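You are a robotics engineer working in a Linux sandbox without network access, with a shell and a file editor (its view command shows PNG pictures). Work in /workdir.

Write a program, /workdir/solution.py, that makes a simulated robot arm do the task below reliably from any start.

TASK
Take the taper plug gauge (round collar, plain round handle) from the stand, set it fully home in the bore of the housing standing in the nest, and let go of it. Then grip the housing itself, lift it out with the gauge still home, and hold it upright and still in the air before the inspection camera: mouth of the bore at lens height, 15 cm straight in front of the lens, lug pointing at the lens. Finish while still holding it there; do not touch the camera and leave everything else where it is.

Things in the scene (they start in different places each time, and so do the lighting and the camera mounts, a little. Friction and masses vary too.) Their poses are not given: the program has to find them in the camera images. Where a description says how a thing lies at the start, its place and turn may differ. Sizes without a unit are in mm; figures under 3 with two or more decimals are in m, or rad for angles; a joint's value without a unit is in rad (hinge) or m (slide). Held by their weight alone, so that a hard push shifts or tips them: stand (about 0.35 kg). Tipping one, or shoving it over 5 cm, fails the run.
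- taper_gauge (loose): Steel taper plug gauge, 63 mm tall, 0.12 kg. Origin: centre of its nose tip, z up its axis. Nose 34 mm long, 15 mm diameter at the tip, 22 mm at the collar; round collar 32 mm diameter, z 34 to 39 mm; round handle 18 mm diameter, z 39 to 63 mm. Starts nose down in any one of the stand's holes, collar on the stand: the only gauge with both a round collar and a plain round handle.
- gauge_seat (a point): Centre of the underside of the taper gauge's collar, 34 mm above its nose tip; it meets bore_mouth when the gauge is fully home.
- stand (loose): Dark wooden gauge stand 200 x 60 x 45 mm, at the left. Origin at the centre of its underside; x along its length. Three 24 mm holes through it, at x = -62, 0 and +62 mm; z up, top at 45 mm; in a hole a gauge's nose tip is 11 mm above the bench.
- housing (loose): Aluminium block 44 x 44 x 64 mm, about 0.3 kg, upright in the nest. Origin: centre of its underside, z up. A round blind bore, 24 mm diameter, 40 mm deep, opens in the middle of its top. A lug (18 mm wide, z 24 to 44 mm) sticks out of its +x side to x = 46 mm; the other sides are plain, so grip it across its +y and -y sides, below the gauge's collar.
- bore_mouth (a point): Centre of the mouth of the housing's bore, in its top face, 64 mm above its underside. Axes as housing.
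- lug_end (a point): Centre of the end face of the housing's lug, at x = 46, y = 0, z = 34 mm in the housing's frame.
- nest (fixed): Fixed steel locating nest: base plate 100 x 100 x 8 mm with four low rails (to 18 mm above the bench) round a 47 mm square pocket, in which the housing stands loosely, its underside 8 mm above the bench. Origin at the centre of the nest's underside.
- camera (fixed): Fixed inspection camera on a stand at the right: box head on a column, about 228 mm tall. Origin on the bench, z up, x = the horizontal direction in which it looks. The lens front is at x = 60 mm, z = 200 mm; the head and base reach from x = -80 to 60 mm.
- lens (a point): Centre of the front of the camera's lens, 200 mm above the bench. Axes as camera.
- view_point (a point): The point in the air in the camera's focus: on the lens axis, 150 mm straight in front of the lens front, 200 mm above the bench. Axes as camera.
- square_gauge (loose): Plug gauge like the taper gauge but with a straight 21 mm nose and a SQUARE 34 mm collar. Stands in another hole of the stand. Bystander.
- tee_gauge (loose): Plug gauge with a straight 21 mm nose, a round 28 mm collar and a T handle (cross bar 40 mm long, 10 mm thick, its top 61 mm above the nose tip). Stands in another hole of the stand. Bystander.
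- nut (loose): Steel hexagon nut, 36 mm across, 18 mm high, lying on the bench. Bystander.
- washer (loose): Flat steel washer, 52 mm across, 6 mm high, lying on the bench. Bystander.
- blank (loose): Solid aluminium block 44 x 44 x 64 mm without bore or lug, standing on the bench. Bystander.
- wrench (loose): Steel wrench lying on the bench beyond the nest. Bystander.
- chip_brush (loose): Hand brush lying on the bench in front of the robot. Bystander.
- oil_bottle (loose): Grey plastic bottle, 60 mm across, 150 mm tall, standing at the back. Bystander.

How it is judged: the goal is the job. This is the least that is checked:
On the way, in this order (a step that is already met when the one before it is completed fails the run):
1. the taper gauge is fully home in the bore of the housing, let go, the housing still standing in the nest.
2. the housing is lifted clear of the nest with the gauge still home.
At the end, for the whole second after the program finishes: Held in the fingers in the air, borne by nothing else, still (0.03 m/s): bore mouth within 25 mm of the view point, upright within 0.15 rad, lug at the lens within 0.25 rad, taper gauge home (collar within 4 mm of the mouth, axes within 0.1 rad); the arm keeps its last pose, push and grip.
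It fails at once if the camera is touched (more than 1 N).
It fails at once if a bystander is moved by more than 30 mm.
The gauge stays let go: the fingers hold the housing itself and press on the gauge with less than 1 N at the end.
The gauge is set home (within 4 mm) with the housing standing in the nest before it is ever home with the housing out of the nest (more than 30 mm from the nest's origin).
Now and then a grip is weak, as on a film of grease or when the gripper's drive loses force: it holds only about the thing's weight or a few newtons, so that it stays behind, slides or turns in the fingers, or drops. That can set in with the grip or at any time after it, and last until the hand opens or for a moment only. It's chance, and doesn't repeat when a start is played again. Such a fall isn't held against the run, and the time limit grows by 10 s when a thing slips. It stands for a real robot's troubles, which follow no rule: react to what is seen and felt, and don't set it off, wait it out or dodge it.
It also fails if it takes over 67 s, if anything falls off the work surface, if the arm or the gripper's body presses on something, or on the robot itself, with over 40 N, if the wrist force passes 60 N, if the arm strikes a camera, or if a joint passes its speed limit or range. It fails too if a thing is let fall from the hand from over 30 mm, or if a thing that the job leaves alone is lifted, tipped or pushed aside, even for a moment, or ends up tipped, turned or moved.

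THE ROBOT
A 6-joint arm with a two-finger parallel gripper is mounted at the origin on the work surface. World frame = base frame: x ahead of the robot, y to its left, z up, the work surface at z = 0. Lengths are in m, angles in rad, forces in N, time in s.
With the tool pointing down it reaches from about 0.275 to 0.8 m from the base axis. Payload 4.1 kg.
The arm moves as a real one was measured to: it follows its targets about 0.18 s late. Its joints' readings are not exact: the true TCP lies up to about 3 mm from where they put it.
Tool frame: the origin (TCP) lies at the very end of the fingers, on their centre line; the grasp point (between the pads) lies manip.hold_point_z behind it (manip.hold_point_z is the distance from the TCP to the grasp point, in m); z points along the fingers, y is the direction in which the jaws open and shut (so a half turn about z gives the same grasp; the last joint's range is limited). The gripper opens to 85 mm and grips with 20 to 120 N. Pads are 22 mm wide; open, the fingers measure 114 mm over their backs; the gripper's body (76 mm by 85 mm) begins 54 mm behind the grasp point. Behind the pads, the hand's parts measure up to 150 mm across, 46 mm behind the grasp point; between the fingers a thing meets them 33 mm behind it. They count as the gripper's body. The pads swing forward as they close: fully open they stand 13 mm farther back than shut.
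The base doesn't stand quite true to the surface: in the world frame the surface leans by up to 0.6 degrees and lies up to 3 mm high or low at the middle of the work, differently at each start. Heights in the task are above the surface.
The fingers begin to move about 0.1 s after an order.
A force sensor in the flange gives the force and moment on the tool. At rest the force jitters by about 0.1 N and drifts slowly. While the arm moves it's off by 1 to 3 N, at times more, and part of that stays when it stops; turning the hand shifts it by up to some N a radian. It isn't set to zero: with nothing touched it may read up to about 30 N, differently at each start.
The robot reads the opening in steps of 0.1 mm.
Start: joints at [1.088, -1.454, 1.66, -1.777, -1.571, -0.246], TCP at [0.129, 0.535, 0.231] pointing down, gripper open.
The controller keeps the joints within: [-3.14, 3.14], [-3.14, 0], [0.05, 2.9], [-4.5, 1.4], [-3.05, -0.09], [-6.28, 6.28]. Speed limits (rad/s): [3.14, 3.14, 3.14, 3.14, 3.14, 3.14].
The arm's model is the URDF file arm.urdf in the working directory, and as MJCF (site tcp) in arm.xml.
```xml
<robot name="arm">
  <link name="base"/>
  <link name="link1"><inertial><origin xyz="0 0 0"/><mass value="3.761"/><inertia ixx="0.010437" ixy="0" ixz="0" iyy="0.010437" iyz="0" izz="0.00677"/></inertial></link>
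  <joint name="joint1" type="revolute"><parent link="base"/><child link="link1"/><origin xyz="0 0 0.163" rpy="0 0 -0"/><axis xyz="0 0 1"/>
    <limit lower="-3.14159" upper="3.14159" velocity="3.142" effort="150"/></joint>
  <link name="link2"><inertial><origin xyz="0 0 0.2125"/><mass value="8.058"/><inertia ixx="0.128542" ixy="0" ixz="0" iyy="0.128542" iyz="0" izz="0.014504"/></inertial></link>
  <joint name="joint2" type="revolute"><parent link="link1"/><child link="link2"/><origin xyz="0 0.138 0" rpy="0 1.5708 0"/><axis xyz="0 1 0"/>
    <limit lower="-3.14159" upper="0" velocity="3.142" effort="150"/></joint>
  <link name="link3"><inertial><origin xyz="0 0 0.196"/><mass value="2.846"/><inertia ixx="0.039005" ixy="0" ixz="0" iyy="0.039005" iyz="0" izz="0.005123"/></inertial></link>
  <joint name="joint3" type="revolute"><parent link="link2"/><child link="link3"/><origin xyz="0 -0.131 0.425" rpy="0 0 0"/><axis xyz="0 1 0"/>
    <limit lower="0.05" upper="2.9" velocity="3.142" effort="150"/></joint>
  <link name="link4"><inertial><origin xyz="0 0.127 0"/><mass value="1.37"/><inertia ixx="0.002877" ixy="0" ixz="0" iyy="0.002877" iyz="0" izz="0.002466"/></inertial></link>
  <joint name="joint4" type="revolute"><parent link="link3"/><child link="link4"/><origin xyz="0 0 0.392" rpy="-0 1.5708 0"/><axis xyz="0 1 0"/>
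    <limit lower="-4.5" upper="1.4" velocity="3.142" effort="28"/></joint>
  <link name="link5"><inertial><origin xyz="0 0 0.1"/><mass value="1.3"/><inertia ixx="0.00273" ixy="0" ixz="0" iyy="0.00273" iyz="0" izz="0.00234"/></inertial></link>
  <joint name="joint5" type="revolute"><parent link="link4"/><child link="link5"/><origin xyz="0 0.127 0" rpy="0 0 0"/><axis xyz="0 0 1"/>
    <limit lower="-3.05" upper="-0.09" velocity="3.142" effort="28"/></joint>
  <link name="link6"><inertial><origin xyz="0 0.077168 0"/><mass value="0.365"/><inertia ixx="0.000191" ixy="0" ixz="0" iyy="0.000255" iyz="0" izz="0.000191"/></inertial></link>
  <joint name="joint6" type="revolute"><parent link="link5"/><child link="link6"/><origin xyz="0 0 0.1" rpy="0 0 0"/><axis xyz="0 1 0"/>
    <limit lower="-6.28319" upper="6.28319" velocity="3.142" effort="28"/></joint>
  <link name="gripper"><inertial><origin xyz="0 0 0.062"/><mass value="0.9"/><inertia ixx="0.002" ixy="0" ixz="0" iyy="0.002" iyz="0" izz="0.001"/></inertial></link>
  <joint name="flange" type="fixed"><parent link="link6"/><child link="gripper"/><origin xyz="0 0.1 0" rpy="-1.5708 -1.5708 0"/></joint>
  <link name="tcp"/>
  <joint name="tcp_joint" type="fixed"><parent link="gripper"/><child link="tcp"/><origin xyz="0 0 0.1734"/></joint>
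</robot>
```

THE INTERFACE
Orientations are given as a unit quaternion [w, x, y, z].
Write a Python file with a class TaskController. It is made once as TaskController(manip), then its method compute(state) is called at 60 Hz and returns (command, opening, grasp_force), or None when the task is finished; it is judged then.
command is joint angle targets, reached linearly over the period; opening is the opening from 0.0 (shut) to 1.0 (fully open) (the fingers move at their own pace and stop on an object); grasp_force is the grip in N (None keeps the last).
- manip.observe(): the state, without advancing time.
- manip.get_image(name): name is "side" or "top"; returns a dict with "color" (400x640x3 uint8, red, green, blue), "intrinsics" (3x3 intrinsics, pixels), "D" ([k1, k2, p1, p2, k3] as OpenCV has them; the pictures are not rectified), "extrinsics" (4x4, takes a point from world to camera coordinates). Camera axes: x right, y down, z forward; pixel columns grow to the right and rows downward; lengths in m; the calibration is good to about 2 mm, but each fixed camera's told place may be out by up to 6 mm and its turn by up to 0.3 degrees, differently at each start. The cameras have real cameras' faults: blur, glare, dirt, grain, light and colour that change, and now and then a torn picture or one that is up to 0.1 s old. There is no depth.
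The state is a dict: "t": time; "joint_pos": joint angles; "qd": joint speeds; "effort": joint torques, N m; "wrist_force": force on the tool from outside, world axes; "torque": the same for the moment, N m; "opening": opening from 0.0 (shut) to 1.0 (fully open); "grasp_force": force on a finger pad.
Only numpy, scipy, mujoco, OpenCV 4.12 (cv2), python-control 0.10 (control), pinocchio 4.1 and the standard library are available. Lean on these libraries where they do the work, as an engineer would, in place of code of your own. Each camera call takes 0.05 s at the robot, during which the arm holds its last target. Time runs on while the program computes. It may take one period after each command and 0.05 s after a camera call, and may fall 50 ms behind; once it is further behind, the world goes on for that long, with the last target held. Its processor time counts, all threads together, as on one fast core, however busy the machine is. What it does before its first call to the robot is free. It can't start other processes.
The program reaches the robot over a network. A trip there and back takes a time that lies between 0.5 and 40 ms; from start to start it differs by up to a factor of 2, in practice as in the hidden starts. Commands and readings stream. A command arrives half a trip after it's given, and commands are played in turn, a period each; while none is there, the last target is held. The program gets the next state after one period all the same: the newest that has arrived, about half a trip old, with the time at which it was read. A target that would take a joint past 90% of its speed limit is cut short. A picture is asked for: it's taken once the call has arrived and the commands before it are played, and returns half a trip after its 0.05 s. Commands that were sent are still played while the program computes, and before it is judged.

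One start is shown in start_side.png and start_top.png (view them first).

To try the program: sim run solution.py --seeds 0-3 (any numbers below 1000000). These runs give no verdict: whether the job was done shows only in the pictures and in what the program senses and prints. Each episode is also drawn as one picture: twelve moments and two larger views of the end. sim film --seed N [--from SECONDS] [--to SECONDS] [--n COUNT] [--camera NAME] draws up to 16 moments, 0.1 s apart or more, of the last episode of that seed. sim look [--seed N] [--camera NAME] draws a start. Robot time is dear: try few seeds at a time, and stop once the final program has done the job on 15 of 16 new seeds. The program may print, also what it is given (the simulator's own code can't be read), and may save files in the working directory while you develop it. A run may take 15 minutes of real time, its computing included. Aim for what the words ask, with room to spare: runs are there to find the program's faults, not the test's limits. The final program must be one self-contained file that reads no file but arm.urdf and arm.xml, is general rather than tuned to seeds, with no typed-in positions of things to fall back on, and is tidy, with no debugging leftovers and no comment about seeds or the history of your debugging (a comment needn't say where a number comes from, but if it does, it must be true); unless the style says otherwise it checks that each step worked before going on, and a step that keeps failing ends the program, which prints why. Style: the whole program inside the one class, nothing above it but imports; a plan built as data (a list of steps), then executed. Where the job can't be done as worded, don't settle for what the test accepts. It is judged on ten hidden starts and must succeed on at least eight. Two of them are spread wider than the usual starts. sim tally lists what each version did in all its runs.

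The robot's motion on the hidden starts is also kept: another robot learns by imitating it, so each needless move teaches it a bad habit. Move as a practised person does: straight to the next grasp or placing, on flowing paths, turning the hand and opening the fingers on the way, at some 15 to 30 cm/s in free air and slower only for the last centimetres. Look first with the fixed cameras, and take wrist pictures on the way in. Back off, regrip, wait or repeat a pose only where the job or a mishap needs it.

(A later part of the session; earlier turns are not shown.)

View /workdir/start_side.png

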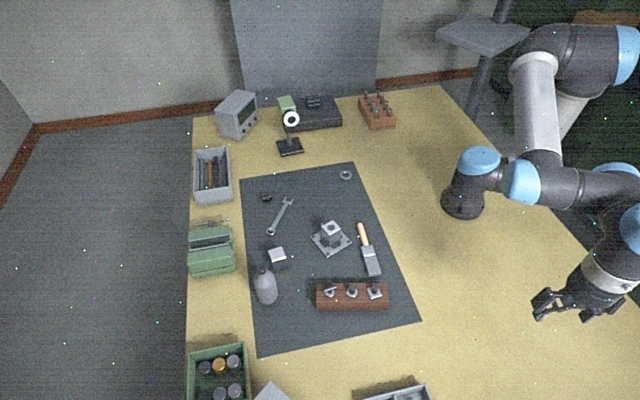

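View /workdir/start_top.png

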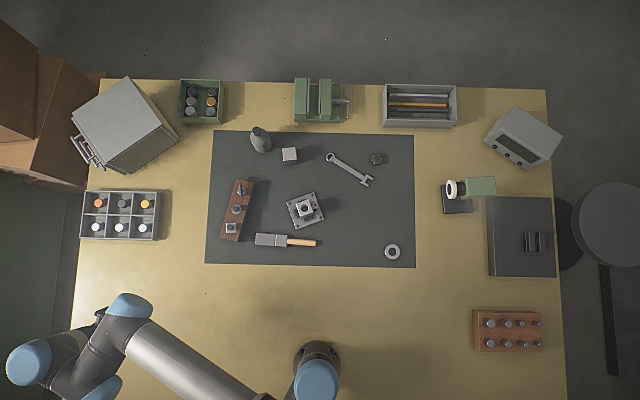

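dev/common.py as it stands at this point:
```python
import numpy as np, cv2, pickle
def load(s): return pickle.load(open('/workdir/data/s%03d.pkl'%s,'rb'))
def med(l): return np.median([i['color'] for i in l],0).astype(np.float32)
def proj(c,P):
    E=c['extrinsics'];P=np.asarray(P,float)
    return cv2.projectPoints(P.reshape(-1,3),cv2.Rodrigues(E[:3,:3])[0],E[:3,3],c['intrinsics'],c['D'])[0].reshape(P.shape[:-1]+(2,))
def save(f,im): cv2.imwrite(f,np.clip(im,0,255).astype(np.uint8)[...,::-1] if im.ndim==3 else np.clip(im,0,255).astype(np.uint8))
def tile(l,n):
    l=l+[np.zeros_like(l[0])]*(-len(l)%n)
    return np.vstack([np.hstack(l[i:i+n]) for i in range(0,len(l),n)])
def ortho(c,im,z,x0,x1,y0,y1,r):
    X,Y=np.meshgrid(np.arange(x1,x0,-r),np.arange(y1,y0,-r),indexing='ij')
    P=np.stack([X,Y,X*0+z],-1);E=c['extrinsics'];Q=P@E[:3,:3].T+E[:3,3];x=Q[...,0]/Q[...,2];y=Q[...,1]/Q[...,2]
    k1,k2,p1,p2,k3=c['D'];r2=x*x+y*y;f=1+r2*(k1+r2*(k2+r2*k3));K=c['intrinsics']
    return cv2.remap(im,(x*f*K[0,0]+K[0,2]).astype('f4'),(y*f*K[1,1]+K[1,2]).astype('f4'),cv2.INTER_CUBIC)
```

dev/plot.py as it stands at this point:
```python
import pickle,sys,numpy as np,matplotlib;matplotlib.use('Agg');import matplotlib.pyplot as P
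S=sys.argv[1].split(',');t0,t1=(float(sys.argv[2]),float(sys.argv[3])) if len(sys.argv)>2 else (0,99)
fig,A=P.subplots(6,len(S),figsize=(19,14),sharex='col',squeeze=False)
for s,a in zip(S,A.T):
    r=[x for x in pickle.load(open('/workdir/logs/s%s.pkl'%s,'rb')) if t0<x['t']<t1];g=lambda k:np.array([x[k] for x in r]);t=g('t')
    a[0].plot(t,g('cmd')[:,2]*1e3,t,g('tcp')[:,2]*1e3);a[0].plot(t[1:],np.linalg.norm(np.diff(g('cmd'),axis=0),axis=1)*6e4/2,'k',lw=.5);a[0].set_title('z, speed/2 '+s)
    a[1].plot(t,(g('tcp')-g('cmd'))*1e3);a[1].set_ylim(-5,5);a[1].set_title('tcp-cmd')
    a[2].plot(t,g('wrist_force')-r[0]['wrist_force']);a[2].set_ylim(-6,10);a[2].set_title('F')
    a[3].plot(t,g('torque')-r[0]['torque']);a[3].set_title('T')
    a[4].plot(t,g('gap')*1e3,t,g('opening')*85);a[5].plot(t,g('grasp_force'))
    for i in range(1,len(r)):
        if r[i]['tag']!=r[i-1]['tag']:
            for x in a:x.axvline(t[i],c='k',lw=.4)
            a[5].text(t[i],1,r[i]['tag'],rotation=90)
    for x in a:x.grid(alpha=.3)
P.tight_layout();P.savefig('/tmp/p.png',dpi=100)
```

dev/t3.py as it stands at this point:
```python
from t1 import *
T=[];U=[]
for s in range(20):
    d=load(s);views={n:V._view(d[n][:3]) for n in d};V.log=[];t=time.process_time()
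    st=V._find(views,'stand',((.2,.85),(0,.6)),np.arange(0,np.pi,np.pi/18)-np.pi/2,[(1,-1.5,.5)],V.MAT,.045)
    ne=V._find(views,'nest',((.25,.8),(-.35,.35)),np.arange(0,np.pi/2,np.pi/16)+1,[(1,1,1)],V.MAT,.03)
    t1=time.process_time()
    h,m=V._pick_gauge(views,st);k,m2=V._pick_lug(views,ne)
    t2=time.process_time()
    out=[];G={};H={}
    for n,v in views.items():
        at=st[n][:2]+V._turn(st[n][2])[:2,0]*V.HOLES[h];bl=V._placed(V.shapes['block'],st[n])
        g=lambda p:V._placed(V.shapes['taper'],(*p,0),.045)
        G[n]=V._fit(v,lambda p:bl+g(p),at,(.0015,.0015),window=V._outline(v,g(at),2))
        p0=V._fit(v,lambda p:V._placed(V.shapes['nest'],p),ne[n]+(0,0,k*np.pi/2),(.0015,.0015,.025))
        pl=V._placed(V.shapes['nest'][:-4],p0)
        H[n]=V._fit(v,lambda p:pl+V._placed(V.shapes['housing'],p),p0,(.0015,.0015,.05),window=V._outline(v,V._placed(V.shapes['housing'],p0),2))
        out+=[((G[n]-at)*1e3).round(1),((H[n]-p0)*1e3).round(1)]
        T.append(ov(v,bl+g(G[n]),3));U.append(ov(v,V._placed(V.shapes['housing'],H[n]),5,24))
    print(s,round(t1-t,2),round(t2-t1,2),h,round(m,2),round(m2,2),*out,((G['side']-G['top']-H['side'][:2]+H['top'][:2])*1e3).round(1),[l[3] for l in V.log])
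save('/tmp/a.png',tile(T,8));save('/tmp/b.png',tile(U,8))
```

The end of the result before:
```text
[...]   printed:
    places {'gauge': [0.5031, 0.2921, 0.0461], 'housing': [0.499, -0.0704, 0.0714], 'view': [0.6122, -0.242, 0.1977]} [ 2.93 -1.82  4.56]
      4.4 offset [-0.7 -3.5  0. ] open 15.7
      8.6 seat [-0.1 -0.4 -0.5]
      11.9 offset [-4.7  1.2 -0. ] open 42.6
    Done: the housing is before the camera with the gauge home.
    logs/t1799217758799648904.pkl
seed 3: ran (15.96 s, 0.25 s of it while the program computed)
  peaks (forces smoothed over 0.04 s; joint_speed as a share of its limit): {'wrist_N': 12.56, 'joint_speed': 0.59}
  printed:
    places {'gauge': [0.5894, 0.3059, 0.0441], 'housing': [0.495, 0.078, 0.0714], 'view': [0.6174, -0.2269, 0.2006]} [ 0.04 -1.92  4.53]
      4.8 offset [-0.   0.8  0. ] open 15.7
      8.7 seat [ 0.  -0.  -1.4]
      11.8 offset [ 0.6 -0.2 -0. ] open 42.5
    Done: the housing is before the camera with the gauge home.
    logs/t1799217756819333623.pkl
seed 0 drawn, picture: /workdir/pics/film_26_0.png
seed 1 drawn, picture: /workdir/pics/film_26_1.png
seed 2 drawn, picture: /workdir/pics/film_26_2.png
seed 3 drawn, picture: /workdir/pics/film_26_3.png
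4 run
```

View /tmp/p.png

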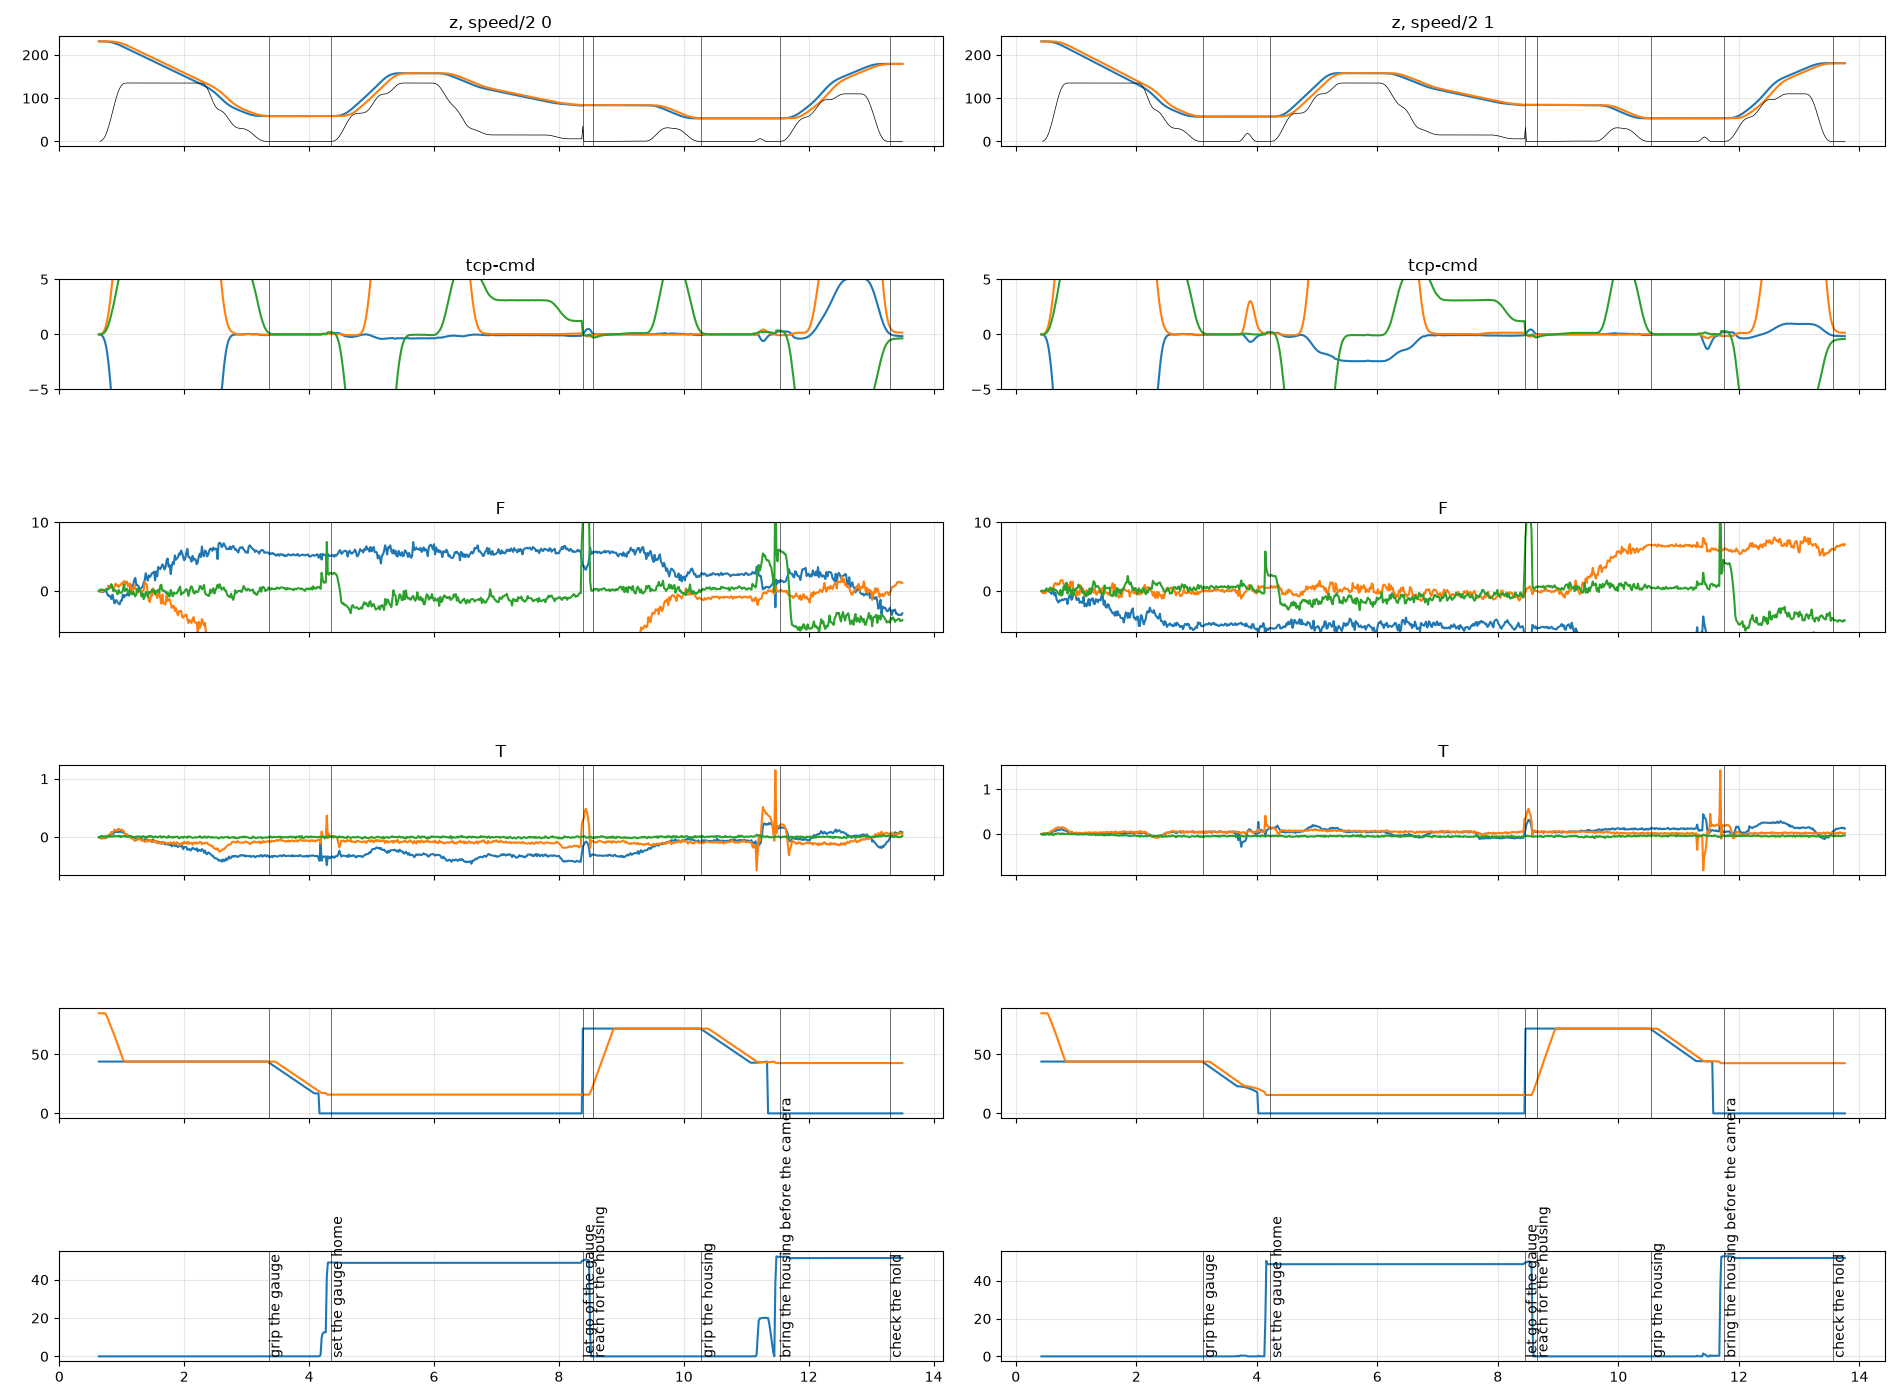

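View /workdir/pics/film_26_2.png

```bash
cd /workdir; sed -i "s/r\[i\]\['tag'\],rot/r[i]['tag'][:12],rot/; s/set_ylim(-6,10)/set_ylim(-12,25)/" dev/plot.py; python dev/plot.py 2,3 8 13; sim tally; cat > dev/ends.py <<'E'
from common import *;import sys
T=[]
for s in sys.argv[1].split(','):
    r=pickle.load(open('/workdir/logs/s%s.pkl'%s,'rb'));sh=r[0]['extra']['shots']
    for n,w in (('side',30),):
        c=[x[2] for x in sh if x[1]==n][-2:];u,v=proj(c[0],r[-1]['tcp']).astype(int)
        im=np.mean([x['color'] for x in c],0)[v-w:v+w,u-w:u+w];im=im*240/np.percentile(im,99.5)
        im=cv2.resize(im,(480,480),interpolation=cv2.INTER_CUBIC);cv2.putText(im,s,(5,25),0,1,(255,255,0),2);T.append(im)
save('/tmp/a.png',tile(T,4))
E
cd dev; python ends.py 0,1,2,3
```

View /tmp/p.png

View /tmp/a.png

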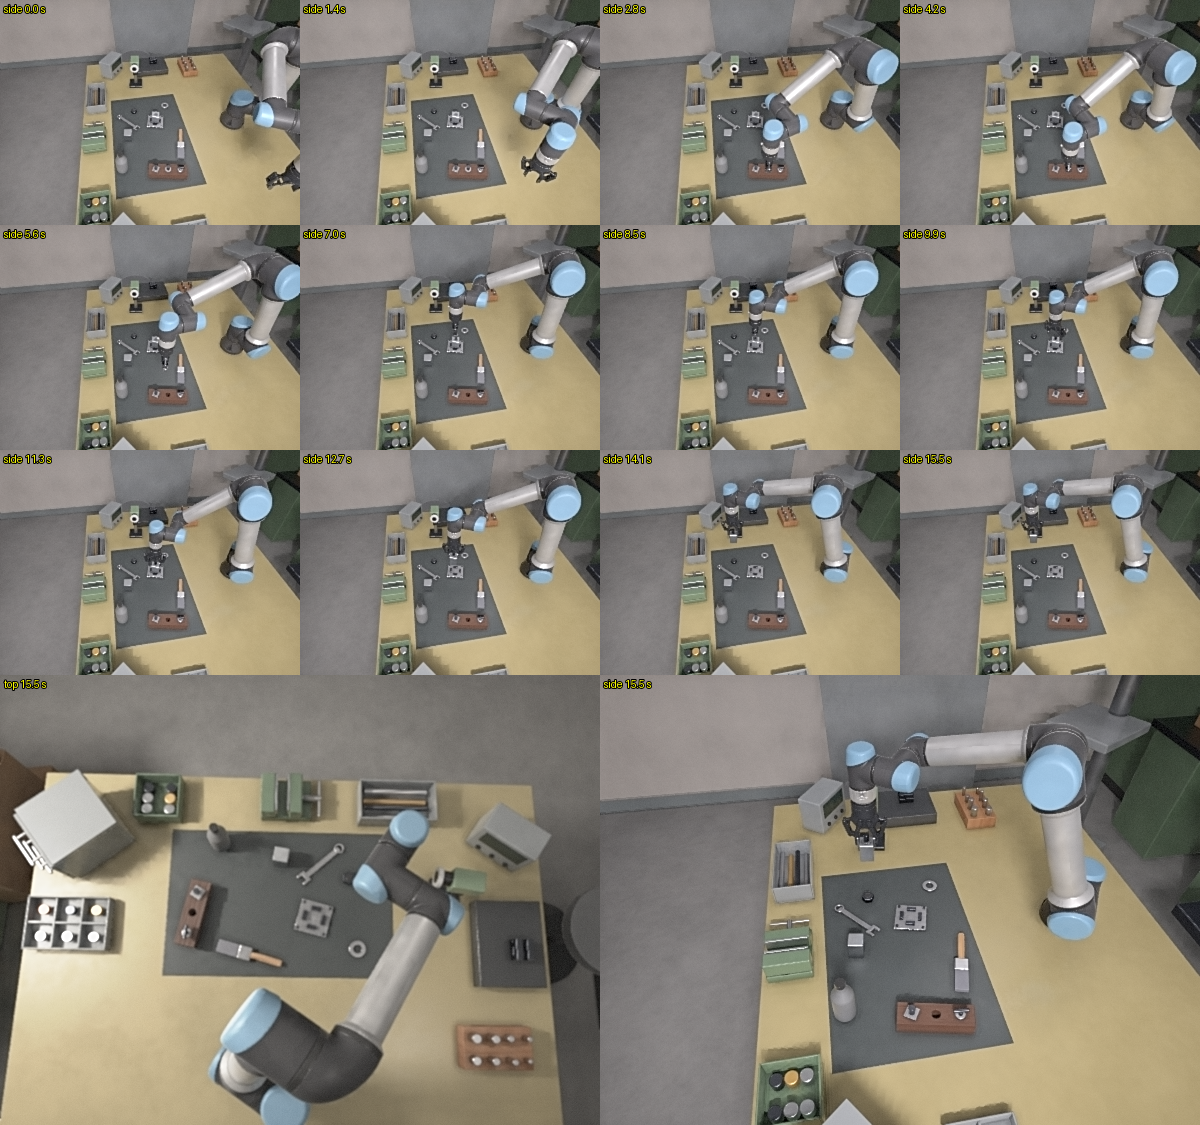

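```text
version 1, dev/grab.py: 2 runs, on seeds 0-1; peak wrist force 0 N, highest fall 0 mm, largest shift of a thing to be left alone 0 mm
version 2, dev/grab.py: 18 runs, on seeds 2-19; peak wrist force 0 N, highest fall 0 mm, largest shift of a thing to be left alone 0 mm
version 3, dev/e.py: 2 runs, on seeds 0-1; peak wrist force 21 N, highest fall 0 mm, largest shift of a thing to be left alone 1 mm
version 4, dev/e.py: 4 runs, on seeds 0-3; peak wrist force 26 N, highest fall 0 mm, largest shift of a thing to be left alone 1 mm
The program as it stands hasn't run.
```

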